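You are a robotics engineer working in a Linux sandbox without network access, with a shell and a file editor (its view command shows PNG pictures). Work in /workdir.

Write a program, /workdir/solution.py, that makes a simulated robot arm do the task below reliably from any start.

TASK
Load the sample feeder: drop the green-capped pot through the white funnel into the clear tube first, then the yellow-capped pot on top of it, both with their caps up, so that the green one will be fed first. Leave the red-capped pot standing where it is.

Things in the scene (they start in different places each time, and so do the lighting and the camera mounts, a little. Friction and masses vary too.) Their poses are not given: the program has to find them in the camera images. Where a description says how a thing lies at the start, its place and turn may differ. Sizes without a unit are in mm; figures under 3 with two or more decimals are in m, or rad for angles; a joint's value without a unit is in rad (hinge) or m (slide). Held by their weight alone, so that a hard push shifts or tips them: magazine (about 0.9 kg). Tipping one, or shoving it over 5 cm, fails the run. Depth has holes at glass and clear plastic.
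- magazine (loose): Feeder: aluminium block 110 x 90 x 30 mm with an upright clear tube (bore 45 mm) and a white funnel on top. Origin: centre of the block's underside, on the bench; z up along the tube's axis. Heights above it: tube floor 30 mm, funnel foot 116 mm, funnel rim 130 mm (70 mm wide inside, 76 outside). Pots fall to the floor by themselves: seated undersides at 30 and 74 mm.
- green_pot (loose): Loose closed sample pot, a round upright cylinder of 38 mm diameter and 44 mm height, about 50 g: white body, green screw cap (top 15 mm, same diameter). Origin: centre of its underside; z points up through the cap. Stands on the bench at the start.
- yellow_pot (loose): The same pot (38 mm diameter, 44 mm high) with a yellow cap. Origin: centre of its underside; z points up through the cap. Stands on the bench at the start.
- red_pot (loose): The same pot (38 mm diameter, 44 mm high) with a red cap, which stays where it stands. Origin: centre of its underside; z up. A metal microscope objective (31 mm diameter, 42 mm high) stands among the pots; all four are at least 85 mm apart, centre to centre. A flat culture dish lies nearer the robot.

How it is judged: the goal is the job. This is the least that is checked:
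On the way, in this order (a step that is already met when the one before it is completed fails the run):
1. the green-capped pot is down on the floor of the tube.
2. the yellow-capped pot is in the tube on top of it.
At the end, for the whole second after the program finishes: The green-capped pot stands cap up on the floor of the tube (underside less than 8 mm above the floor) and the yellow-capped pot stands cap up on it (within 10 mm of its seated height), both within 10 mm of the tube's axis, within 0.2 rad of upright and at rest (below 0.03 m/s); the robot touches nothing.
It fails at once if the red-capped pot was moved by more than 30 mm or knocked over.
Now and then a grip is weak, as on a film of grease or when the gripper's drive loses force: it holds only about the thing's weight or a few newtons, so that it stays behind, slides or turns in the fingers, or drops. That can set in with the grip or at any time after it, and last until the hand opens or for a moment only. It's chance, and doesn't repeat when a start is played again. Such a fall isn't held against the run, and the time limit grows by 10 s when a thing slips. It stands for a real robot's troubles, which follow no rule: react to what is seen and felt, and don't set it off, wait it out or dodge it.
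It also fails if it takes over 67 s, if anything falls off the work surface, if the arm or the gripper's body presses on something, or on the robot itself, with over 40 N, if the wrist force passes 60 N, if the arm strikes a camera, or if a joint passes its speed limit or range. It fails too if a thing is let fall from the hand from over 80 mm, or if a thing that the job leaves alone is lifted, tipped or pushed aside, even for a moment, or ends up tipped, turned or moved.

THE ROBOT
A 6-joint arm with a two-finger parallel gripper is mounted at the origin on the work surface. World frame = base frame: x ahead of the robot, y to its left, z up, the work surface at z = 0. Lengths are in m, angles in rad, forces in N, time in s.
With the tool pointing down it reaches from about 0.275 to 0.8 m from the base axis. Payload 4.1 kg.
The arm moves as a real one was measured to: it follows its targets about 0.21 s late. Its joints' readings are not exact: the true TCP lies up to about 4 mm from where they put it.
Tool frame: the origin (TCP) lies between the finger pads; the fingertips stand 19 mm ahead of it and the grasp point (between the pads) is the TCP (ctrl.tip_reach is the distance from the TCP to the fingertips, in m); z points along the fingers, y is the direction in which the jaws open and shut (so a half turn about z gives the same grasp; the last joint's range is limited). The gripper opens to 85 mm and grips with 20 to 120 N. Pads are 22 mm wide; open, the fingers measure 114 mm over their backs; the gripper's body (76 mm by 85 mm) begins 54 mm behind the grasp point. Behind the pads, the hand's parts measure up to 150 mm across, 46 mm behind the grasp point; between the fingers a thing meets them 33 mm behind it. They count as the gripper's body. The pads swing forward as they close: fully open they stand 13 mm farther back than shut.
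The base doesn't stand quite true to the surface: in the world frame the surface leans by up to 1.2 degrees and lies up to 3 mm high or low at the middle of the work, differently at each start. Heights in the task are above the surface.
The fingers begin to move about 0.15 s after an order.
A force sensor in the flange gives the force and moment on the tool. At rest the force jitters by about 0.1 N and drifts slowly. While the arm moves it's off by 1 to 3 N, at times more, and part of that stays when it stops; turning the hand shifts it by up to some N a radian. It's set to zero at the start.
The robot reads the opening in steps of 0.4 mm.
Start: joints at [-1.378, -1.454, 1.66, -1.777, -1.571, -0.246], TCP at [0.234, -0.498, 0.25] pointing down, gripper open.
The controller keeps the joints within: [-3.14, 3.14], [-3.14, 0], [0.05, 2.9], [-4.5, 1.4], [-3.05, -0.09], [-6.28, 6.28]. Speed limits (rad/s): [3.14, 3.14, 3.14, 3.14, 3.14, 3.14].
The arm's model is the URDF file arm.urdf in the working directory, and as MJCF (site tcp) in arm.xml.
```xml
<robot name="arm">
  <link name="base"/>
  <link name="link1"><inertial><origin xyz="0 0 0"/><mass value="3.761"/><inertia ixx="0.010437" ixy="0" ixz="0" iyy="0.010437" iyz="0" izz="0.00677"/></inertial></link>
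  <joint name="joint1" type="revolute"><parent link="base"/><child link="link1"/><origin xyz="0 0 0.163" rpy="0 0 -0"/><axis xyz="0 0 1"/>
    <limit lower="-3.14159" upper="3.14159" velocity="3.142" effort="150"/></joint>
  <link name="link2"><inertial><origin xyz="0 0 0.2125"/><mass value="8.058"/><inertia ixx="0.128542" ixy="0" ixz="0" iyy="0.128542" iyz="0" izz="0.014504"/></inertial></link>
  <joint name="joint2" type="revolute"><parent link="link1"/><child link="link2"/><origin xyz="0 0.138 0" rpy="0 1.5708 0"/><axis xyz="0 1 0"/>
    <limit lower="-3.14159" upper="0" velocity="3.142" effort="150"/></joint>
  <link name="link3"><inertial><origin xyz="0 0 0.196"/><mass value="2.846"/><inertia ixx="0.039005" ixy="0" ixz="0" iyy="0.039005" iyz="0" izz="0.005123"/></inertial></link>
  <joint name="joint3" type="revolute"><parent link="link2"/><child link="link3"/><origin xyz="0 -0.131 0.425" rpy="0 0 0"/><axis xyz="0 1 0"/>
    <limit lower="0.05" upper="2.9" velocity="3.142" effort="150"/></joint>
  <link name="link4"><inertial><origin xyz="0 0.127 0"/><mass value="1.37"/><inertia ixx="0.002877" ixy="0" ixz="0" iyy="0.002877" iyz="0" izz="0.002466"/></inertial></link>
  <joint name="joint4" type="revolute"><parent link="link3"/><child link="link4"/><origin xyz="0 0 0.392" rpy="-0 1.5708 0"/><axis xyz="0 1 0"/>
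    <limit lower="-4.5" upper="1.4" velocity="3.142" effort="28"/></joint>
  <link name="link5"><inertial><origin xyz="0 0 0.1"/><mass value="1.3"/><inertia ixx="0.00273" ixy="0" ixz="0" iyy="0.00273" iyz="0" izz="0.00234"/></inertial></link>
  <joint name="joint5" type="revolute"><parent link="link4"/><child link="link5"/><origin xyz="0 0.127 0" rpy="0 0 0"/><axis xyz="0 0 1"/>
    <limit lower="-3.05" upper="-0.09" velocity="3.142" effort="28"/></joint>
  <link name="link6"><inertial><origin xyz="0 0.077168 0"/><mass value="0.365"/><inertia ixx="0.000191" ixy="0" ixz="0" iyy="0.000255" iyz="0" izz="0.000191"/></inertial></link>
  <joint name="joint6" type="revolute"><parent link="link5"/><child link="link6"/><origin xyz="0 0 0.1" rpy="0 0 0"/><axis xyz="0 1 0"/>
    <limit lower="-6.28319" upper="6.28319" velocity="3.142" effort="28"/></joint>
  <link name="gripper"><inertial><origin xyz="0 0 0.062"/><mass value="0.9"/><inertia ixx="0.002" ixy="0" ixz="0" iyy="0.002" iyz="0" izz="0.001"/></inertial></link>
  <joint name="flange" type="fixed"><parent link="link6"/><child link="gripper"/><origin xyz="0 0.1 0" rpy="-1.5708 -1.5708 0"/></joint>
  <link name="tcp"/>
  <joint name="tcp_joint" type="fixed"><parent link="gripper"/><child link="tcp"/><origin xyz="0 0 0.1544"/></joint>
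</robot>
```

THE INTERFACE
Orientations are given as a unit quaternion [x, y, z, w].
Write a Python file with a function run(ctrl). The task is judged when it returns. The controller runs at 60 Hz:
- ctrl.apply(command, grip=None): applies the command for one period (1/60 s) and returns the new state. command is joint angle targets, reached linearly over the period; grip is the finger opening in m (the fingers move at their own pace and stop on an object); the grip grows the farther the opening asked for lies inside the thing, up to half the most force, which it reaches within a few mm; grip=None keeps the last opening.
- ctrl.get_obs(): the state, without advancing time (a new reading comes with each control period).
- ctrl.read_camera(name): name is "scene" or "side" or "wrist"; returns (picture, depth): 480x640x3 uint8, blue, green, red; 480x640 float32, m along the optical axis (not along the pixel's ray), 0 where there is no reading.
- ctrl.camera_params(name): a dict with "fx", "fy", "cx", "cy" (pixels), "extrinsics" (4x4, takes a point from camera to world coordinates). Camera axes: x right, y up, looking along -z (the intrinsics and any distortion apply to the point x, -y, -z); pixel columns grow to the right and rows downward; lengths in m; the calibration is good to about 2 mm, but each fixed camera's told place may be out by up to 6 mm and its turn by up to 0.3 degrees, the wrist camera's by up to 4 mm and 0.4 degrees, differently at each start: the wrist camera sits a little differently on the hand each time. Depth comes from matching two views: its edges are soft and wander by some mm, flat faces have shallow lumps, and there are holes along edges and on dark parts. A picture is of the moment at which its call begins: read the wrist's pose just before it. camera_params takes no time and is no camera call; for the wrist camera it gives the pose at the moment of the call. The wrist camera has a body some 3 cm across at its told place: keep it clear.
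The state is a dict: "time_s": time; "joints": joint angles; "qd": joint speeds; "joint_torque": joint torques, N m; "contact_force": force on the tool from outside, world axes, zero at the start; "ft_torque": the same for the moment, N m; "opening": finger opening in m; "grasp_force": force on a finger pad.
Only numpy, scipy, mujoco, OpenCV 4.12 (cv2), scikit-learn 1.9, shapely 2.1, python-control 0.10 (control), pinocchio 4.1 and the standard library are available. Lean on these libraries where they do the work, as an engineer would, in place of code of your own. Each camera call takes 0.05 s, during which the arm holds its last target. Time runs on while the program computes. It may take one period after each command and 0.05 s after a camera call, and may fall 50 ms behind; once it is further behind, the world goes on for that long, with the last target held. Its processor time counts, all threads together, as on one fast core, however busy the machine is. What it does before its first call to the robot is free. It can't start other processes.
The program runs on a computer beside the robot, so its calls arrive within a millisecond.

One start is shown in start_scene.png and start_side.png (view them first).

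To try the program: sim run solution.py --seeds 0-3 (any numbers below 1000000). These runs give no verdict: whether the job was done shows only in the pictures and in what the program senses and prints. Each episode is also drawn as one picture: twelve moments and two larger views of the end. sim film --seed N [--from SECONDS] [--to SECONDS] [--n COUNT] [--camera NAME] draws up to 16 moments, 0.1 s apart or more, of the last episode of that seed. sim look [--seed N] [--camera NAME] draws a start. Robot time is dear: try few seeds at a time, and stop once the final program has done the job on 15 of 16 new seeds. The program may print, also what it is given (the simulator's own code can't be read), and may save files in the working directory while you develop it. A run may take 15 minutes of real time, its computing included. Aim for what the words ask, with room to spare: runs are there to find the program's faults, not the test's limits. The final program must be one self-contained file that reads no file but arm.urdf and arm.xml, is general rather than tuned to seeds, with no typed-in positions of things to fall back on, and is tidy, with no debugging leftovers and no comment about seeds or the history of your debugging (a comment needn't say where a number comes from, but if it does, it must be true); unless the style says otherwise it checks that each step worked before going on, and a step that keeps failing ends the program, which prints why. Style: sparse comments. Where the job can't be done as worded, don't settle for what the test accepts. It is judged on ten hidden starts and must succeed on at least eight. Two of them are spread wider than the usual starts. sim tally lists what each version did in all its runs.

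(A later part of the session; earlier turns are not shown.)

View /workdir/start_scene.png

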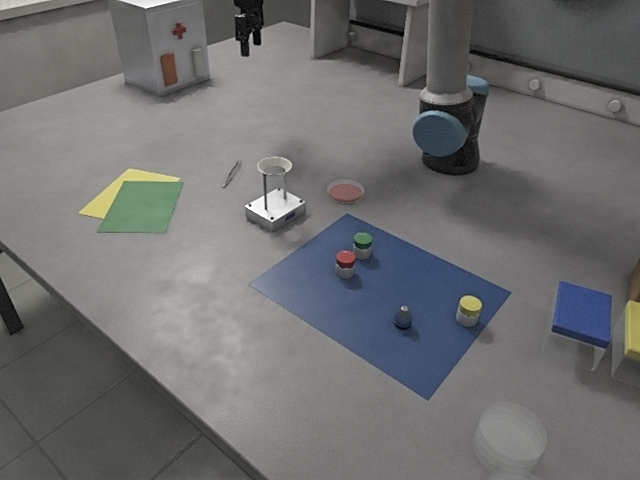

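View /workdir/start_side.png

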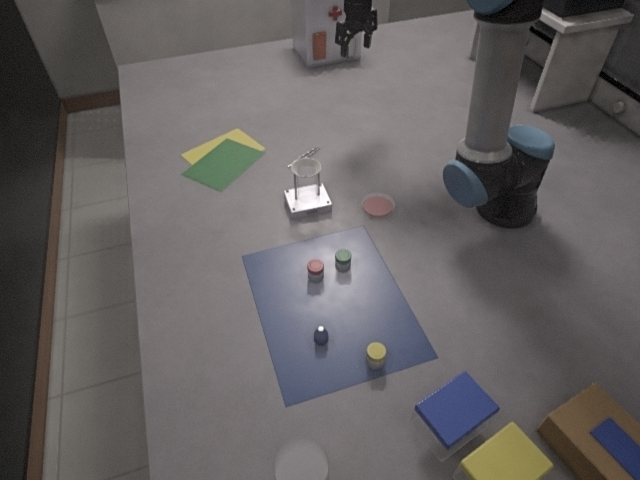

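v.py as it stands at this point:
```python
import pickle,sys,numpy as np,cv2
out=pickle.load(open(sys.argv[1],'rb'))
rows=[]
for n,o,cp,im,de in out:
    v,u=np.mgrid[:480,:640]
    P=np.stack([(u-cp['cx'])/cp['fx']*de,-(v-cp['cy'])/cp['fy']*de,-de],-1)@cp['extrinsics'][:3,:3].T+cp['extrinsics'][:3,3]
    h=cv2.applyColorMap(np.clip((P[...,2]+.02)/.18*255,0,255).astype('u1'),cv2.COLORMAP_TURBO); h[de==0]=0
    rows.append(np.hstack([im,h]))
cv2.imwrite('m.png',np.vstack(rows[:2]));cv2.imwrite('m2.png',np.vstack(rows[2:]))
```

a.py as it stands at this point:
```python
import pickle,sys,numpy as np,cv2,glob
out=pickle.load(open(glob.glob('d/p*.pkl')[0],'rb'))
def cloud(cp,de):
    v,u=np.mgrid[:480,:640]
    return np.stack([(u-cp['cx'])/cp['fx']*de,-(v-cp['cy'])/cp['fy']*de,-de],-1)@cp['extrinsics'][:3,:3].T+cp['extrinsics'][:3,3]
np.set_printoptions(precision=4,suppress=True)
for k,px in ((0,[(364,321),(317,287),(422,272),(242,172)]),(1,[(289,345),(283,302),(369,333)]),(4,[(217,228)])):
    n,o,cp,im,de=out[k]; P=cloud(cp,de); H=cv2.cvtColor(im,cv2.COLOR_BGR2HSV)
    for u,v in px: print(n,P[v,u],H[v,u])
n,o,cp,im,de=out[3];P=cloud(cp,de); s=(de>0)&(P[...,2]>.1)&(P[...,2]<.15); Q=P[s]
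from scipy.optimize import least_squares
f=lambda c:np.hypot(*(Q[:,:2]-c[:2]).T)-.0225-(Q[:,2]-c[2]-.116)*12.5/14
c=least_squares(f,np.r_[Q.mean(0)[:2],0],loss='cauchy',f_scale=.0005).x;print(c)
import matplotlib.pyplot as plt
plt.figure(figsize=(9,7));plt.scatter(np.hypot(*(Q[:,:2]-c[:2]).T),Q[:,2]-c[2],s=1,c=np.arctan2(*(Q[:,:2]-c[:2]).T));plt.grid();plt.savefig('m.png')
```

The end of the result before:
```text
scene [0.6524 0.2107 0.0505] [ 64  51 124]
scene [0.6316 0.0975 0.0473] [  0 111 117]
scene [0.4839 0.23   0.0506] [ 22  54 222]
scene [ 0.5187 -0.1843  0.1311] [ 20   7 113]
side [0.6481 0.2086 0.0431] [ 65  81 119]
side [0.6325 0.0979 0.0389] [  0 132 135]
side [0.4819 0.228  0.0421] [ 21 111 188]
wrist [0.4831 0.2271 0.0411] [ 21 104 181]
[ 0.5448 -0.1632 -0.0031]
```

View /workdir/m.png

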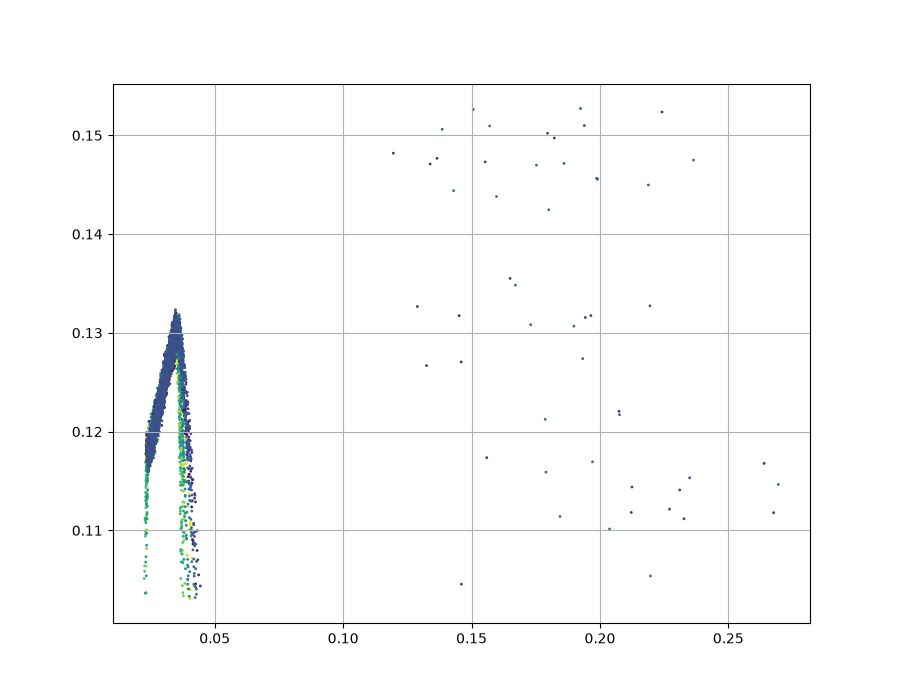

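```bash
cd /workdir; cat > solution.py <<'E'
"""Load the sample feeder: the green-capped pot first, then the yellow one, caps up.

Positions are in the bench frame: the base frame levelled to the measured surface.
"""
from collections import namedtuple

import cv2
import mujoco
import numpy as np
from scipy.interpolate import CubicSpline
from scipy.optimize import least_squares
from scipy.spatial import cKDTree
from scipy.spatial.transform import Rotation, Slerp

DT = 1 / 60
UP = np.array([0.0, 0.0, 1.0])

POT_R, POT_H, CAP_H = 0.019, 0.044, 0.015
FLOOR_Z, FOOT_Z, RIM_Z = 0.030, 0.116, 0.130
BORE_R, RIM_R = 0.0225, 0.035
HUES = {"green": (45, 90), "yellow": (14, 36)}

TRAVEL_Z = 0.21      # TCP height at which a held pot clears the funnel
HOVER_Z = 0.142      # pot underside while lining up
RELEASE_Z = 0.101    # pot underside at release: inside the bore, 71 mm above the floor
GRIP_DEPTH = 0.014   # fingertips below the top of the cap
TIP = 0.017          # fingertips ahead of the TCP when shut on a pot
WIDE, NARROW, LOOSE, SHUT = 0.070, 0.056, 0.045, 0.024
CAMERA_X = 0.078
ATTEMPTS = 6

# Boxes (centre, half size) in the tool frame that enclose the hand, fingers at NARROW.
HAND = np.array([
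    [[0, 0.036, -0.002], [0.011, 0.008, 0.018]],
    [[0, -0.036, -0.002], [0.011, 0.008, 0.018]],
    [[0, 0, -0.026], [0.018, 0.055, 0.007]],
    [[0, 0, -0.050], [0.020, 0.072, 0.017]],
    [[0, 0, -0.110], [0.043, 0.043, 0.056]],
    [[0.065, 0, -0.125], [0.035, 0.022, 0.022]],
])

Pose = namedtuple("Pose", "p R")
Pot = namedtuple("Pot", "centre axis")
View = namedtuple("View", "points hsv valid eye pixel_area")


class Failure(Exception):
    pass


def unit(v):
    return v / np.linalg.norm(v)


def turn(rotvec):
    return Rotation.from_rotvec(rotvec).as_matrix()


def tilt(axis):
    return np.arccos(np.clip(axis[2], -1, 1))


def uprighting(axis):
    """Smallest rotation that takes the axis to the vertical."""
    return Rotation.align_vectors([UP], [axis])[0].as_matrix()


def facing_down(p, yaw=0.0):
    """Tool pointing down; at zero yaw the camera is on the side away from the base."""
    return turn(UP * (np.arctan2(p[1], p[0]) + yaw)) @ np.diag([1.0, -1.0, -1.0])


def at_height(pose, z):
    return Pose(np.r_[pose.p[:2], z], pose.R)


def backed_off(pose, distance):
    return Pose(pose.p - distance * pose.R[:, 2], pose.R)


def thinned(points, count):
    return points[::max(1, len(points) // count)]


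def distance_xy(points, p):
    return np.hypot(points[..., 0] - p[0], points[..., 1] - p[1])


class Arm:
    def __init__(self, ctrl):
        self.model = mujoco.MjModel.from_xml_path("arm.xml")
        self.data = mujoco.MjData(self.model)
        self.ctrl = ctrl
        self.obs = ctrl.get_obs()
        self.q = np.array(self.obs["joints"])
        self.q_start = self.q.copy()
        self.bench = Pose(np.zeros(3), np.eye(3))

    def fk(self, q):
        self.data.qpos[:] = q
        mujoco.mj_kinematics(self.model, self.data)
        return Pose(self.to_bench(self.data.site_xpos[0]),
                    self.bench.R.T @ self.data.site_xmat[0].reshape(3, 3))

    def to_bench(self, p):
        return (p - self.bench.p) @ self.bench.R

    def ik(self, pose, q):
        q, jac = q.copy(), np.zeros((6, 6))
        for _ in range(40):
            now = self.fk(q)
            error = np.array([pose.p - now.p, Rotation.from_matrix(pose.R @ now.R.T).as_rotvec()])
            if np.abs(error).max() < 2e-5:
                low, high = self.model.jnt_range.T
                return q if np.all((q > low + 0.05) & (q < high - 0.05)) else None
            mujoco.mj_comPos(self.model, self.data)
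            mujoco.mj_jacSite(self.model, self.data, jac[:3], jac[3:], 0)
            step = np.linalg.solve(jac.T @ jac + 1e-6 * np.eye(6), jac.T @ (error @ self.bench.R.T).ravel())
            q += step * min(1, 0.5 / np.abs(step).max())
        return None

    def wrist_points(self, pose):
        """Centres of the wrist joints at this pose, or None if it is awkward to reach."""
        seed = self.q_start.copy()
        shift = np.arctan2(pose.p[1], pose.p[0]) - 0.25 - seed[0]
        seed[0] += shift
        q = self.ik(pose, seed)
        if q is None or not (0.35 < q[2] < 2.6 and abs(q[4] + np.pi / 2) < 1.0):
            return None
        return self.to_bench(self.data.xpos[4:7])

    def target(self):
        return self.fk(self.q)

    def pose(self):
        return self.fk(self.obs["joints"])

    def step(self, grip=None):
        self.obs = self.ctrl.apply(self.q, grip)

    def wait(self, seconds, grip=None):
        for _ in range(round(seconds / DT)):
            self.step(grip)

    def settle(self):
        for _ in range(50):
            self.step()
            if np.abs(self.obs["joints"] - self.q).max() < 6e-4 and np.abs(self.obs["qd"]).max() < 0.01:
                break

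    def move(self, goal, speed=0.45, stop=None):
        """Minimum-jerk move, sweeping round the base. False if stop() cut it short."""
        start = self.target()
        ends = [np.array([np.hypot(*p[:2]), np.arctan2(p[1], p[0]), p[2]]) for p in (start.p, goal.p)]
        slerp = Slerp([0, 1], Rotation.from_matrix(
            [turn(-UP * end[1]) @ R for end, R in zip(ends, (start.R, goal.R))]))
        knots, joints = np.linspace(0, 1, 9), [self.q]
        for s in knots[1:]:
            r, angle, z = ends[0] + s * (ends[1] - ends[0])
            swing = turn(UP * angle)
            joints.append(self.ik(Pose(swing @ [r, 0, z], swing @ slerp(s).as_matrix()), joints[-1]))
            if joints[-1] is None:
                raise Failure(f"cannot reach {np.round(goal.p, 3)}")
        path, length = CubicSpline(knots, joints), np.linalg.norm(goal.p - start.p)
        sweep = np.abs(path(knots, 1)).max()
        duration = max(0.25, 1.875 * length / speed, 1.875 * sweep / 2.0, np.sqrt(5.8 * length / 1.5))
        for t in np.linspace(0, 1, int(duration / DT) + 2)[1:]:
            self.q = path(t ** 3 * (10 - 15 * t + 6 * t * t))
            self.step()
            if stop and stop():
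                return False
        return True

    def move_guarded(self, goal, speed, limit):
        """Move from rest, and go back to where the tool met resistance, if it does."""
        rest = np.array(self.obs["contact_force"])

        def touching():
            return np.linalg.norm(self.obs["contact_force"] - rest) > limit

        free = self.move(goal, speed, touching)
        for _ in range(20):
            if not free:
                break
            self.step()
            free = not touching()
        if not free:
            self.move(backed_off(self.pose(), 0.002), speed=0.3)
            self.settle()
        return free

    def rise(self):
        here = self.target()
        if here.p[2] < TRAVEL_Z - 0.002:
            self.move(at_height(here, TRAVEL_Z))

    def set_grip(self, opening):
        self.wait(0.25, opening)
        recent = []
        while len(recent) < 8 or (np.ptp(recent[-8:]) > 5e-4 and len(recent) < 90):
            self.step()
            recent.append(self.obs["opening"])

    def holding(self):
        return self.obs["opening"] > 2 * POT_R - 0.007

    def view(self, name):
        k = self.ctrl.camera_params(name)
        picture, depth = self.ctrl.read_camera(name)
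        rows, cols = np.ogrid[:depth.shape[0], :depth.shape[1]]
        rays = np.empty(depth.shape + (3,), np.float32)
        rays[..., 0], rays[..., 1], rays[..., 2] = (cols - k["cx"]) / k["fx"], (k["cy"] - rows) / k["fy"], -1
        extrinsics = np.asarray(k["extrinsics"])
        eye = self.to_bench(extrinsics[:3, 3])
        rays = cv2.transform(rays, self.bench.R.T @ extrinsics[:3, :3])
        # Pixels without depth are put where their rays meet the bench.
        valid = depth > 0
        depth = np.where(valid, depth, eye[2] / np.maximum(-rays[..., 2], 0.01)).astype(np.float32)
        points = rays * depth[..., None] + eye.astype(np.float32)
        hsv = cv2.cvtColor(cv2.blur(picture, (3, 3)), cv2.COLOR_BGR2HSV)
        return View(points, hsv, valid, eye, (depth / k["fx"]) ** 2)


def in_reach(points):
    r = distance_xy(points, (0, 0))
    return (r > 0.24) & (r < 0.9) & (points[..., 0] > 0.1)


def fit_bench(view):
    """Coefficients of the surface z = a x + b y + c."""
    points = view.points[::6, ::6][view.valid[::6, ::6]].astype(float)
    points = points[in_reach(points) & (points[:, 0] < 0.75) & (np.abs(points[:, 1]) < 0.45)]
    design, plane = np.c_[points[:, :2], np.ones(len(points))], np.zeros(3)
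    for band in (0.03, 0.01, 0.005, 0.004):
        near = np.abs(points[:, 2] - design @ plane) < band
        plane = np.linalg.lstsq(design[near], points[near, 2], rcond=None)[0]
    return plane


def levelled(view):
    a, b, c = fit_bench(view)
    view.points[..., 2] -= a * view.points[..., 0] + b * view.points[..., 1] + c
    return view


def colour_mask(hsv, colour):
    low, high = HUES[colour]
    return (hsv[..., 0] >= low) & (hsv[..., 0] <= high) & (hsv[..., 1] > 45) & (hsv[..., 2] > 35)


def spot_cap(views, colour):
    """Rough place of the cap: the best pot-sized patch of its colour on something raised."""
    found = []
    for view in views:
        z = view.points[..., 2]
        usable = view.valid & in_reach(view.points)
        raised = view.points[usable & (z > 0.022) & (z < 0.17)]
        mask = colour_mask(view.hsv, colour) & usable & (z > 0.005) & (z < 0.17)
        count, labels, stats, _ = cv2.connectedComponentsWithStats(mask.astype(np.uint8))
        for i in np.flatnonzero(stats[1:count, cv2.CC_STAT_AREA] >= 10) + 1:
            patch = labels == i
            points = view.points[patch]
            centre = np.median(points, axis=0).astype(float)
            around = distance_xy(raised, centre)
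            compact = np.percentile(distance_xy(points, centre), 90) < 0.032
            if compact and np.sum(around < 0.035) > 30:
                found.append((view.pixel_area[patch].sum(), centre))
    if not found:
        return None
    support = [sum(a for a, other in found if distance_xy(other, c) < 0.03) for _, c in found]
    best = found[np.argmax(support)][1]
    return max((f for f in found if distance_xy(f[1], best) < 0.03), key=lambda f: f[0])[1]


def spot_funnel(views):
    """Rough place of the funnel: a ring at rim height with nothing as tall around it."""
    points = np.concatenate([v.points[v.valid & (v.points[..., 2] > FOOT_Z - 0.004)] for v in views])
    points = points[in_reach(points) & (points[:, 2] < 0.2)]
    ring = points[points[:, 2] < RIM_Z + 0.008, :2]
    if len(ring) < 50:
        raise Failure("the funnel is not in sight")
    tall, rim = cKDTree(points[:, :2]), cKDTree(ring)
    cells = np.unique(np.round(ring / 0.006), axis=0)
    offsets = np.mgrid[-6:7:2, -6:7:2].reshape(2, -1).T
    centres = np.unique(np.round((cells[:, None] + offsets).reshape(-1, 2)), axis=0) * 0.006

    def within(tree, r):
        return tree.query_ball_point(centres, r, return_length=True)

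    score = (within(rim, 0.042) - 2 * within(rim, 0.017)) - 2 * (within(tall, 0.07) - within(tall, 0.046))
    if score.max() < 50:
        raise Failure("the funnel is not in sight")
    return np.r_[centres[np.argmax(score)], 0.0]


def fit_funnel(view, guess, hidden=None):
    """Feeder origin from the funnel's inner cone, or None."""
    points = view.points[view.valid & (view.hsv[..., 2] > 45) & (view.hsv[..., 1] < 70)]
    height = points[:, 2] - guess[2]
    points = points[(distance_xy(points, guess) < 0.055) & (height > FOOT_Z - 0.008) & (height < RIM_Z + 0.007)]
    points = thinned(points, 2500).astype(float)
    if len(points) < 200:
        return None

    def residual(origin, pts):
        slope = (RIM_Z - FOOT_Z) / (RIM_R - BORE_R)
        return pts[:, 2] - origin[2] - FOOT_Z - slope * (distance_xy(pts, origin) - BORE_R)

    origin = least_squares(residual, guess, args=(points,), loss="cauchy", f_scale=0.002, x_scale=0.01).x
    for _ in range(2):
        r = distance_xy(points, origin)
        cone = points[(r > BORE_R + 0.002) & (r < RIM_R - 0.002)]
        if len(cone) < 100:
            return None
        origin = least_squares(residual, origin, args=(cone,), loss="cauchy", f_scale=0.001, x_scale=0.01).x
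    return origin if np.median(np.abs(residual(origin, cone))) < 0.0015 else None


def pot_distance(points, pot):
    """Signed distance from the pot's surface."""
    rel = points - pot.centre
    along = rel @ pot.axis
    radial = np.sqrt(np.maximum(np.einsum("ij,ij->i", rel, rel) - along ** 2, 0)) - POT_R
    axial = np.abs(along) - POT_H / 2
    return np.hypot(np.maximum(radial, 0), np.maximum(axial, 0)) + np.minimum(np.maximum(radial, axial), 0)


def refine_pot(points, coloured, guess, free_axis):
    """Fit the cylinder to the points, keeping the coloured ones on its cap."""
    across = np.linalg.svd(guess.axis[None])[2][1:]

    def pot_at(x):
        return Pot(guess.centre + x[:3], unit(guess.axis + x[3:] @ across / POT_R) if free_axis else guess.axis)

    def residual(x):
        pot = pot_at(x)
        below_cap = POT_H / 2 - CAP_H - (points[coloured] - pot.centre) @ pot.axis
        return np.r_[pot_distance(points, pot), np.maximum(below_cap, 0)]

    fit = least_squares(residual, np.zeros(5 if free_axis else 3), loss="soft_l1", f_scale=0.001,
                        x_scale=0.01, max_nfev=20, ftol=1e-3)
    return fit.cost, pot_at(fit.x)


def fit_pot(view, colour, near):
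    """Pose of the loose pot whose cap is near the given place, or None."""
    z = view.points[..., 2]
    region = view.valid & (distance_xy(view.points, near) < 0.06) & (np.abs(z - near[2]) < 0.06)
    region &= z > max(0.008, near[2] - 0.03)
    points, coloured = view.points[region].astype(float), colour_mask(view.hsv[region], colour)
    cap = np.median(points[coloured], axis=0) if coloured.sum() > 40 else near
    close = np.linalg.norm(points - cap, axis=1) < 0.05
    if close.sum() < 300:
        return None
    points, coloured = thinned(points[close], 500), thinned(coloured[close], 500)
    top = np.percentile(points[distance_xy(points, cap) < 0.025, 2], 85)
    middle = np.median(points[points[:, 2] > top - 0.012], axis=0)
    guesses = [Pot(np.r_[middle[:2], top - POT_H / 2], sign * UP) for sign in (1, -1)]
    level = unit(np.r_[(cap - middle)[:2] + 1e-6, 0])
    guesses.append(Pot(np.r_[middle[:2], top - POT_R], level))
    fits = [refine_pot(points, coloured, guess, free_axis=i == 2) for i, guess in enumerate(guesses)]
    cost, pot = min(fits, key=lambda f: f[0])
    print("DBG fit", [round(f[0] * 1e6) for f in fits], pot, np.median(np.abs(pot_distance(points, pot))))
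    return pot if np.median(np.abs(pot_distance(points, pot))) < 0.002 else None


def fit_held_pot(view, colour, tool):
    """Pose of the pot in the tool frame, or None if the cap is not between the fingers."""
    region = view.valid & colour_mask(view.hsv, colour)
    points = (view.points[region] - tool.p) @ tool.R
    points = points[np.linalg.norm(points - [0, 0, 0.008], axis=1) < 0.04]
    if len(points) < 800:
        return None
    points = thinned(points, 800)
    top = np.percentile(points[:, 2], 30)
    guess = Pot(np.r_[np.median(points[:, :2], axis=0), top + POT_H / 2], -UP)
    coloured = np.ones(len(points), bool)
    _, pot = refine_pot(points, coloured, guess, free_axis=True)
    print("DBG held", pot, np.median(np.abs(pot_distance(points, pot))))
    return pot


class Loader:
    def __init__(self, ctrl):
        self.arm = arm = Arm(ctrl)
        a, b, c = np.mean([fit_bench(arm.view(name)) for name in ("scene", "side")], axis=0)
        arm.bench = Pose(c * UP, uprighting(unit(np.array([-a, -b, 1]))).T)
        self.home = arm.target()
        self.survey()
        self.feeder = spot_funnel(self.views)
        self.first_seen = {colour: self.find(colour) for colour in HUES}
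        print("DBG", self.feeder, self.first_seen)

    def survey(self):
        self.views = [levelled(self.arm.view(name)) for name in ("scene", "side")]
        found = []
        for view in self.views:
            holes = cv2.erode((~view.valid).astype(np.uint8), np.ones((7, 7), np.uint8)) > 0
            z = view.points[..., 2]
            found += [view.points[view.valid & (z > 0.014) & (z < 0.19)], view.points[holes] + 0.012 * UP]
        points = np.concatenate(found)
        cells = np.round(points[in_reach(points)] / 0.005).astype(int)
        _, first, count = np.unique(cells @ [1 << 24, 1 << 12, 1], return_index=True, return_counts=True)
        self.obstacles = cells[first[count > 1]] * 0.005

    def find(self, colour):
        cap = spot_cap(self.views, colour)
        if cap is None:
            raise Failure(f"the {colour} pot is not in sight")
        return cap

    def clearance(self, pose, pot):
        """Gap between the hand and everything but the pot, on the way in to this pose."""
        points = self.obstacles[distance_xy(self.obstacles, pose.p) < 0.35]
        points = points[pot_distance(points, pot) > 0.012]
        wrist = self.arm.wrist_points(pose)
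        if wrist is None or self.arm.wrist_points(at_height(backed_off(pose, 0.05), TRAVEL_Z)) is None:
            return -np.inf
        if not len(points):
            return np.inf
        gap = np.linalg.norm(points[:, None] - wrist, axis=2).min() - 0.065
        points = points[distance_xy(points, pose.p) < 0.2]
        for shift in (0 * UP, -0.025 * pose.R[:, 2], -0.05 * pose.R[:, 2], 0.04 * UP - 0.05 * pose.R[:, 2]):
            local = (points - pose.p - shift) @ pose.R
            outside = np.maximum(np.abs(local[:, None] - HAND[:, 0]) - HAND[:, 1], 0)
            gap = min(gap, np.linalg.norm(outside, axis=2).min(initial=np.inf))
        return gap

    def roomiest(self, poses, pot, enough=0.02):
        """The first pose with enough room, else the one with the most."""
        gaps = []
        for pose in poses:
            gaps.append(self.clearance(pose, pot))
            if gaps[-1] >= enough:
                break
        print("DBG gaps", np.round(gaps, 3))
        if max(gaps) < 0.002:
            raise Failure("there is no room for the hand")
        return poses[np.argmax(gaps)]

    def inspect_feeder(self):
        """Measure the feeder from above; returns the colour and top height of what is in the tube."""
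        arm = self.arm
        R = facing_down(self.feeder)
        arm.rise()
        arm.move(at_height(Pose(self.feeder - 0.7 * CAMERA_X * R[:, 0], R), TRAVEL_Z))
        arm.settle()
        view = arm.view("wrist")
        origin = fit_funnel(view, self.feeder)
        if origin is not None:
            self.feeder = origin
        z = view.points[..., 2] - self.feeder[2]
        core = view.valid & (distance_xy(view.points, self.feeder) < 0.012) & (z > 0.015) & (z < 0.18)
        if core.sum() < 30:
            raise Failure("cannot see into the tube")
        shares = {colour: colour_mask(view.hsv[core], colour).mean() for colour in HUES}
        colour, top = max(shares, key=shares.get), np.median(z[core])
        print("DBG feeder", origin, shares, top, core.sum())
        return (colour if shares[colour] > 0.3 else None), top

    def look_at(self, colour, cap):
        arm = self.arm
        R = facing_down(cap)
        arm.rise()
        arm.step(WIDE)
        arm.move(at_height(Pose(cap, R), max(TRAVEL_Z, cap[2] + 0.1)))
        arm.settle()
        return fit_pot(arm.view("wrist"), colour, cap)

    def grasp(self, pose):
        arm = self.arm
        above = backed_off(pose, 0.05)
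        arm.step(NARROW)
        arm.move(at_height(above, max(TRAVEL_Z, above.p[2])))
        arm.move(above)
        arm.settle()
        if arm.move_guarded(pose, speed=0.12, limit=8):
            arm.set_grip(SHUT)
            print("DBG grip", arm.obs["opening"], arm.obs["grasp_force"], arm.obs["contact_force"], arm.obs["time_s"])
            if abs(arm.obs["opening"] - 2 * POT_R) < 0.005:
                return True
        self.let_go()
        return False

    def let_go(self):
        self.arm.set_grip(NARROW)
        self.arm.move(backed_off(self.arm.target(), 0.05))
        self.arm.rise()

    def pick(self, pot):
        p = pot.centre + pot.axis * (POT_H / 2 - GRIP_DEPTH + TIP)
        lean = uprighting(pot.axis).T
        yaws = np.radians([0, 30, -30, 60, -60, 90, -90, 120, -120, 150, -150])
        return self.grasp(self.roomiest([Pose(p, lean @ facing_down(p, yaw)) for yaw in yaws], pot))

    def pose_for(self, held, underside_z):
        """Tool pose that puts the held pot upright on the tube's axis."""
        R = facing_down(self.feeder)
        R = uprighting(R @ held.axis) @ R
        return Pose(self.feeder + UP * (underside_z + POT_H / 2) - R @ held.centre, R)

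    def deliver(self, colour):
        arm = self.arm

        def lost():
            return not arm.holding()

        if not (arm.move(at_height(arm.target(), TRAVEL_Z), stop=lost)
                and arm.move(at_height(Pose(self.feeder, facing_down(self.feeder)), TRAVEL_Z), stop=lost)):
            return False
        arm.settle()
        view = arm.view("wrist")
        held = fit_held_pot(view, colour, arm.pose())
        if held is None:
            return False
        print("DBG funnel", fit_funnel(view, self.feeder) - self.feeder)
        arm.move(self.pose_for(held, HOVER_Z))
        arm.settle()
        view = arm.view("wrist")
        held = fit_held_pot(view, colour, arm.pose())
        print("DBG funnel", fit_funnel(view, self.feeder) - self.feeder)
        free = arm.move_guarded(self.pose_for(held, RELEASE_Z), speed=0.05, limit=4)
        print("DBG insert", free, arm.obs["contact_force"], arm.obs["time_s"])
        arm.view("wrist")
        arm.set_grip(LOOSE)
        return True

    def load(self, colour, seated_top):
        pot = self.look_at(colour, self.first_seen[colour])
        self.pick(pot)
        self.deliver(colour)
        print(self.inspect_feeder())


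def run(ctrl):
    try:
        loader = Loader(ctrl)
        loader.inspect_feeder()
        loader.load("green", FLOOR_Z + POT_H)
        loader.load("yellow", FLOOR_Z + 2 * POT_H)
    except Failure as reason:
        print(f"Stopped: {reason}.")
E
cat > rec.txt <<'E'

_run = run
def run(ctrl):
    import pickle, os, time
    np.set_printoptions(precision=4, suppress=True, linewidth=200)
    class W:
        tip_reach = ctrl.tip_reach
        out = []; log = []
        def get_obs(s): return ctrl.get_obs()
        def camera_params(s, n): return ctrl.camera_params(n)
        def apply(s, q, g=None):
            o = ctrl.apply(q, g); s.log.append((np.array(q), g, o)); return o
        def read_camera(s, n):
            o = ctrl.get_obs(); cp = ctrl.camera_params(n); im, de = ctrl.read_camera(n)
            s.out.append((n, o, cp, im, de)); return im, de
    w = W()
    try: _run(w)
    finally:
        f = 'd/r%d.pkl' % int(w.out[0][2]['fx'] * 1e4 % 1e6); print(f)
        pickle.dump((w.out, w.log), open(f, 'wb'))
E
cat solution.py rec.txt > dev.py; sim run dev.py --seeds 3-4
```

```text
seed 3: ran (28.65 s, 0.17 s of it while the program computed)
  peaks (forces smoothed over 0.04 s; joint_speed as a share of its limit): {'wrist_N': 7.0, 'joint_speed': 0.56}
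  printed:
    DBG [ 0.444 -0.186  0.   ] {'green': array([ 0.5497, -0.0339,  0.0394]), 'yellow': array([0.5359, 0.1788, 0.0413])}
    DBG feeder [ 0.4426 -0.1851 -0.002 ] {'green': np.float64(0.0), 'yellow': np.float64(0.0)} 0.03053436810774877 1329
    DBG fit [227, 2170, 227] Pot(centre=array([ 0.546 , -0.0404,  0.0213]), axis=array([ 0.0002, -0.008 ,  1.    ])) 0.0004977269248882185
    DBG gaps [0.013 0.015 0.01  0.015 0.005 0.005 0.005 0.005 0.015 0.01  0.015]
    DBG grip 0.035712 59.19764220714569 [-2.2795 -0.5997  5.4114] 7.4333
    DBG held Pot(centre=array([ 0.0003, -0.0001,  0.0251]), axis=array([ 0.0078,  0.0058, -1.    ])) 0.0003636718634041792
    DBG funnel [ 0.0002 -0.      0.0004]
    DBG held Pot(centre=array([ 0.0002, -0.0002,  0.0251]), axis=array([ 0.0088,  0.0057, -0.9999])) 0.000371106431092328
    DBG funnel [0.0002 0.0001 0.0003]
    DBG insert True [-0.8808 -0.1191 -0.6059] 12.55
    DBG feeder [ 0.4426 -0.1852 -0.002 ] {'green': np.float64(1.0), 'yellow': np.float64(0.0)} 0.07499937868135817 1823
    ('green', np.float64(0.07499937868135817))
    DBG fit [222, 2011, 222] Pot(centre=array([0.5325, 0.1709, 0.0221]), axis=array([0.0127, 0.004 , 0.9999])) 0.0005160227587953682
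    DBG gaps [0.017 0.018 0.006 0.007 0.006 0.006 0.006 0.006 0.007 0.006 0.018]
    DBG grip 0.035712 59.25209283828735 [-1.8047 -0.4986  5.4472] 19.7667
    DBG held Pot(centre=array([0.0003, 0.0001, 0.0251]), axis=array([-0.0092,  0.002 , -1.    ])) 0.0004146139419509906
    DBG funnel [0.     0.0001 0.0002]
    DBG held Pot(centre=array([ 0.0003, -0.0002,  0.0251]), axis=array([-0.0126,  0.001 , -0.9999])) 0.0003567183378997904
    DBG funnel [0.0001 0.0001 0.0003]
    DBG insert True [-0.8137  0.5904 -0.8347] 25.2833
    DBG feeder [ 0.4426 -0.1852 -0.0019] {'green': np.float64(0.0), 'yellow': np.float64(1.0)} 0.1189726003317963 2595
    ('yellow', np.float64(0.1189726003317963))
    d/r218850.pkl
seed 4: ran (32.52 s, 0.05 s of it while the program computed)
  peaks (forces smoothed over 0.04 s; joint_speed as a share of its limit): {'wrist_N': 7.06, 'joint_speed': 0.61}
  printed:
    DBG [ 0.54  -0.162  0.   ] {'green': array([0.6486, 0.2067, 0.0416]), 'yellow': array([0.4824, 0.2306, 0.0417])}
    DBG feeder [ 0.5429 -0.1635 -0.0053] {'green': np.float64(0.0), 'yellow': np.float64(0.0)} 0.03076658808353013 1334
    DBG fit [221, 1578, 217] Pot(centre=array([0.6471, 0.2035, 0.0175]), axis=array([-0.0045, -0.02  ,  0.9998])) 0.0005593493966708878
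    DBG gaps [0.008 0.01  0.006 0.    0.006 0.    0.    0.006 0.    0.006 0.01 ]
    DBG grip 0.036096 60.23329138755798 [0.3762 3.2368 3.825 ] 9.7667
    DBG held Pot(centre=array([-0.0003, -0.0002,  0.0249]), axis=array([-0.0175,  0.0136, -0.9998])) 0.00036059866497138715
    DBG funnel [-0.     -0.0003  0.0004]
    DBG held Pot(centre=array([-0.0005, -0.0004,  0.025 ]), axis=array([-0.0197,  0.0089, -0.9998])) 0.000372034263726697
    DBG funnel [ 0.0001 -0.0004  0.0006]
    DBG insert True [ 1.626  -0.9086 -0.4521] 16.2667
    DBG feeder [ 0.543  -0.1636 -0.0052] {'green': np.float64(1.0), 'yellow': np.float64(0.0)} 0.07515916915824367 1784
    ('green', np.float64(0.07515916915824367))
    DBG fit [179, 1514, 178] Pot(centre=array([0.4806, 0.2278, 0.0171]), axis=array([-0.0094,  0.0136,  0.9999])) 0.000506030292775763
    DBG gaps [0.019 0.028]
    DBG grip 0.036096 59.52837288379669 [4.0006 0.5406 6.1817] 23.5667
    DBG held Pot(centre=array([-0.0004,  0.0001,  0.025 ]), axis=array([-0.0083,  0.0104, -0.9999])) 0.00041856725901959907
    DBG funnel [-0.0003 -0.0002  0.0002]
    DBG held Pot(centre=array([-0.0003,  0.    ,  0.025 ]), axis=array([-0.0121, -0.0036, -0.9999])) 0.0004434315941902918
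    DBG funnel [ 0.0001 -0.0005  0.0005]
    DBG insert True [ 1.8113 -0.2159 -0.3749] 29.2333
    DBG feeder [ 0.5429 -0.1637 -0.0052] {'green': np.float64(0.0), 'yellow': np.float64(1.0)} 0.11915354755286553 2513
    ('yellow', np.float64(0.11915354755286553))
    d/r218850.pkl
seed 3 drawn, picture: /workdir/pics/film_3_3.png
seed 4 drawn, picture: /workdir/pics/film_3_4.png
2 run
```

```bash
cd /workdir; cat > v.py <<'E'
import pickle,sys,numpy as np,cv2
out,log=pickle.load(open(sys.argv[1],'rb'))
I=[o[3] for o in out if o[0]=='wrist']
if len(sys.argv)>2: I=[out[int(i)][3] for i in sys.argv[2:]]
while len(I)%3:I.append(I[0]*0)
cv2.imwrite('m.png',cv2.resize(np.vstack([np.hstack(I[i:i+3]) for i in range(0,len(I),3)]),None,fx=.75,fy=.75))
print([(i,o[0],round(o[1]['time_s'],1)) for i,o in enumerate(out)])
E
python v.py d/r218850.pkl
```

View /workdir/m.png

View /workdir/pics/film_3_4.png

```text
[(0, 'scene', 0.0), (1, 'side', 0.1), (2, 'scene', 0.1), (3, 'side', 0.1), (4, 'wrist', 2.5), (5, 'wrist', 4.5), (6, 'wrist', 13.5), (7, 'wrist', 14.3), (8, 'wrist', 16.3), (9, 'wrist', 18.2), (10, 'wrist', 20.2), (11, 'wrist', 26.4), (12, 'wrist', 27.3), (13, 'wrist', 29.2), (14, 'wrist', 31.2)]
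```

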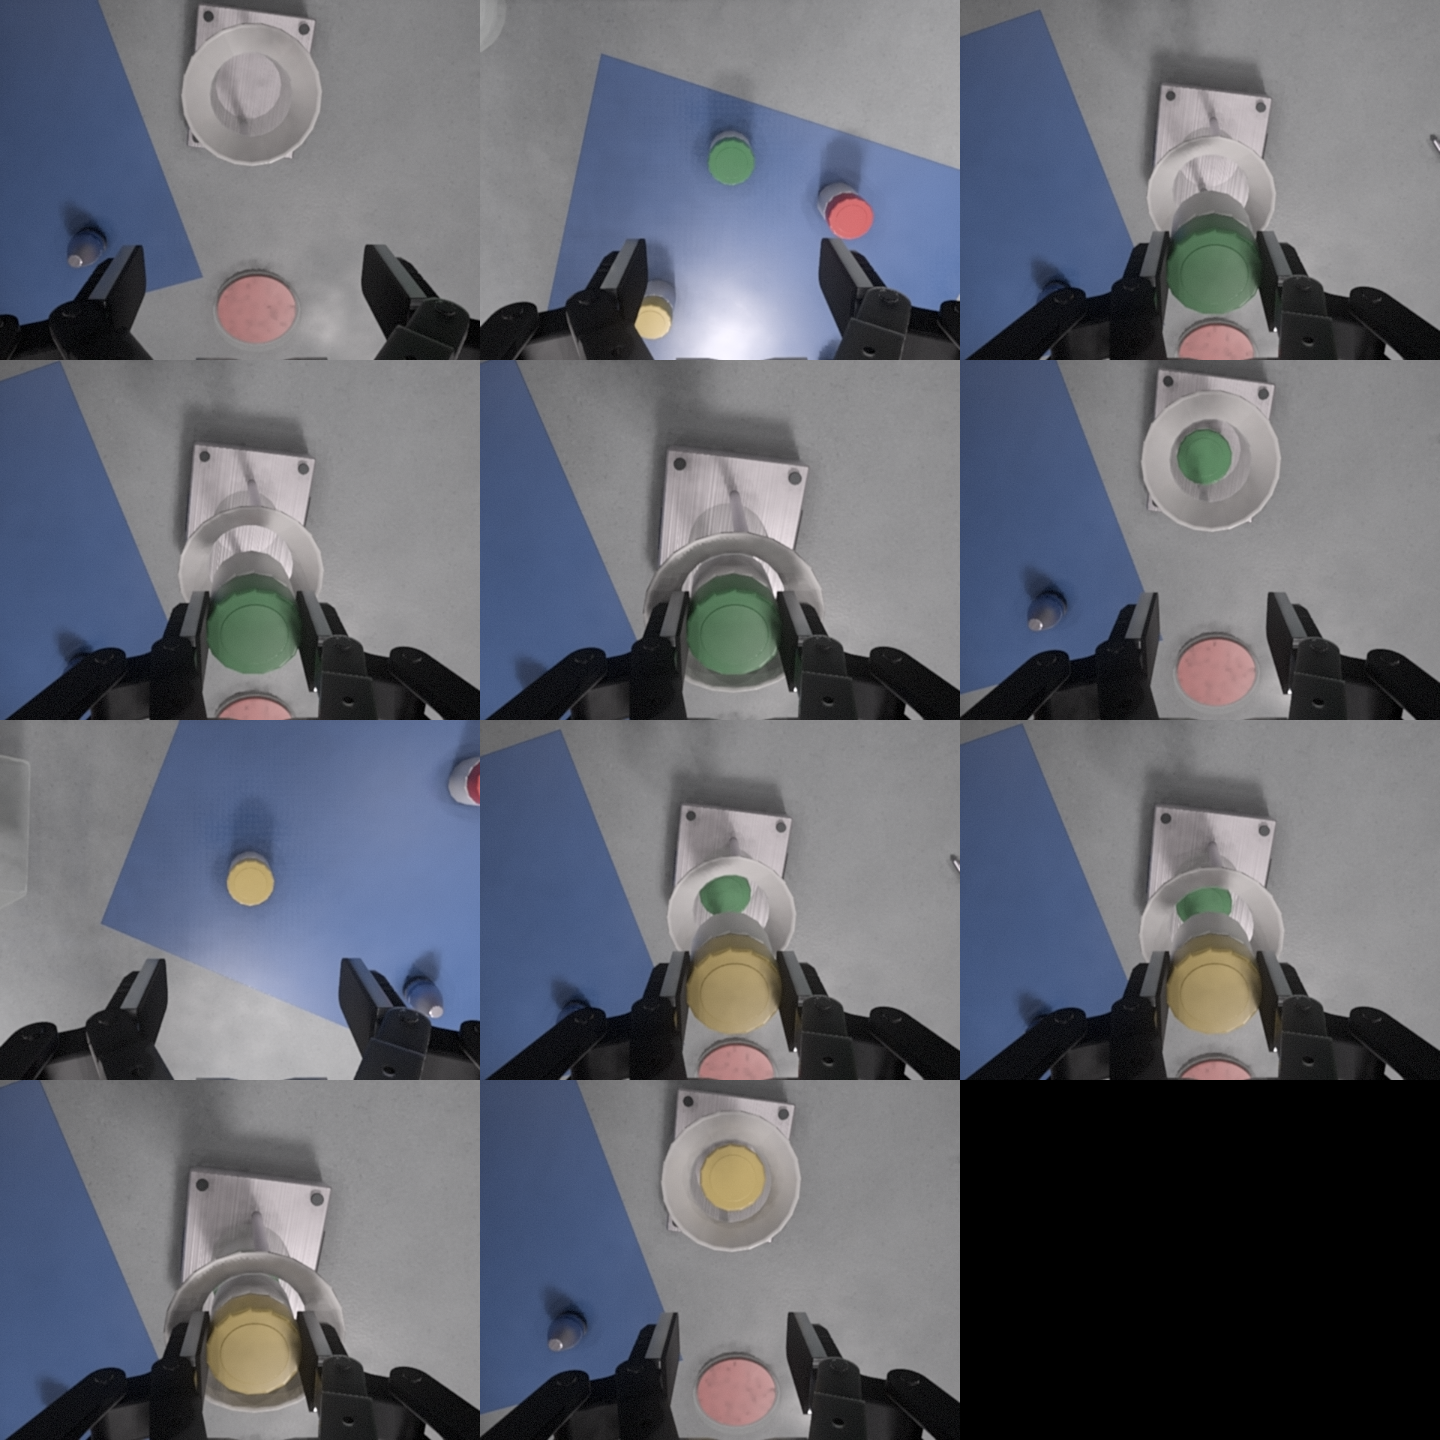

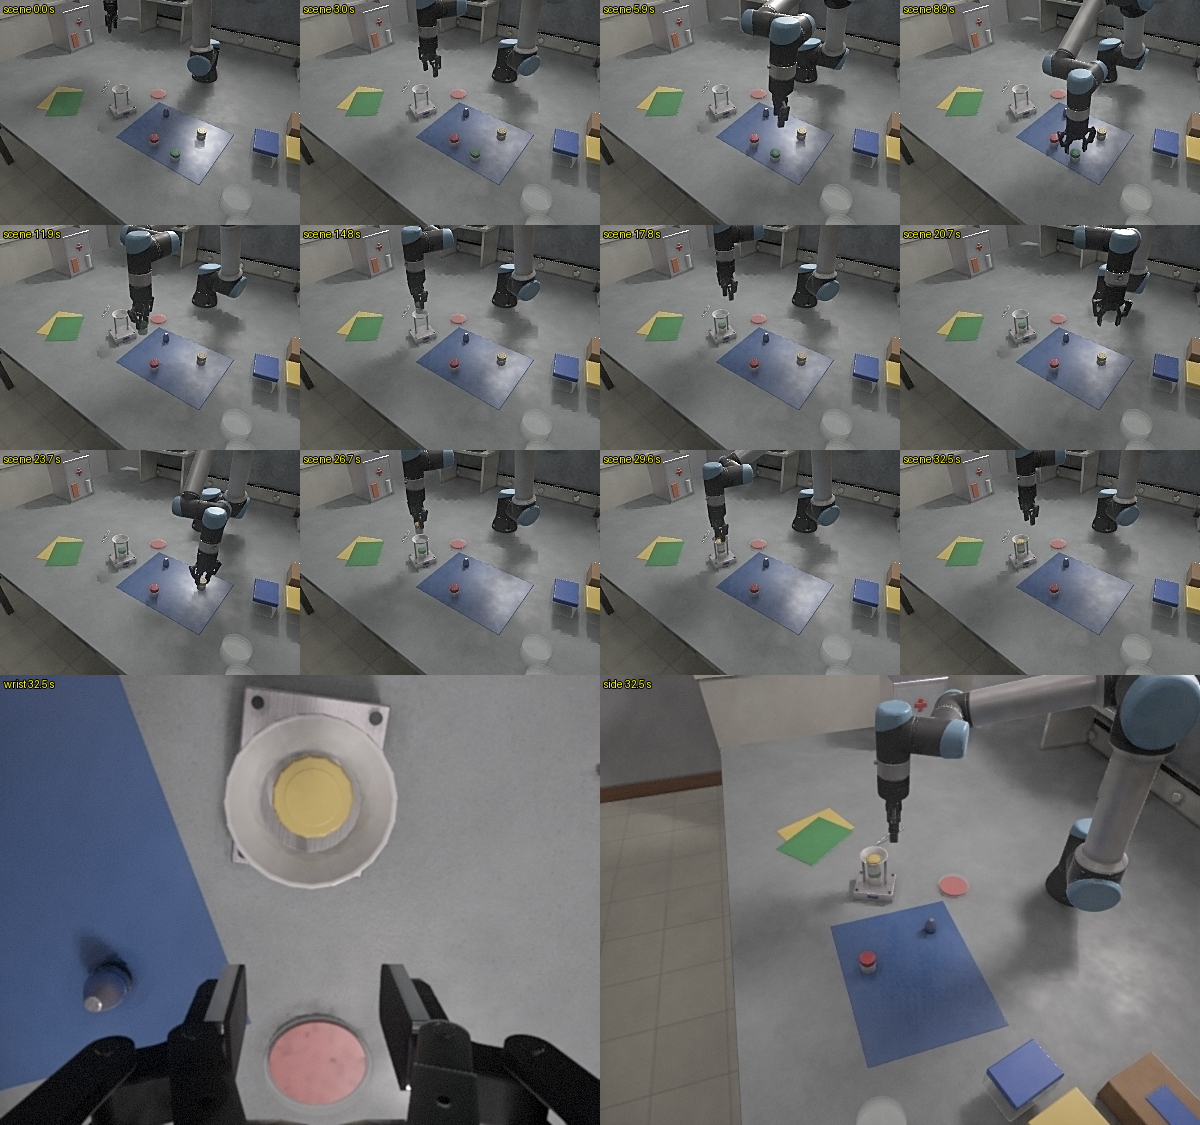

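```bash
cd /workdir; cat > a.py <<'E'
import pickle,sys,numpy as np,cv2
import matplotlib.pyplot as plt
out,log=pickle.load(open('d/r218850.pkl','rb'))
t=np.array([l[2]['time_s'] for l in log]);Q=np.array([l[0] for l in log]);J=np.array([l[2]['joints'] for l in log])
f,a=plt.subplots(4,figsize=(14,11))
a[0].semilogy(t,np.abs(Q-J).max(1));a[0].semilogy(t[1:],np.abs(np.diff(Q,axis=0)).max(1)*60+1e-5);a[0].grid()
a[1].plot(t,[l[2]['contact_force'] for l in log]);a[2].plot(t,[l[2]['opening'] for l in log]);a[2].plot(t,[l[2]['grasp_force']/1000 for l in log])
s=(t>14)&(t<17);a[3].plot(t[s],Q[s,1],t[s],J[s,1])
plt.savefig('m.png')
E
python a.py
```

View /workdir/m.png

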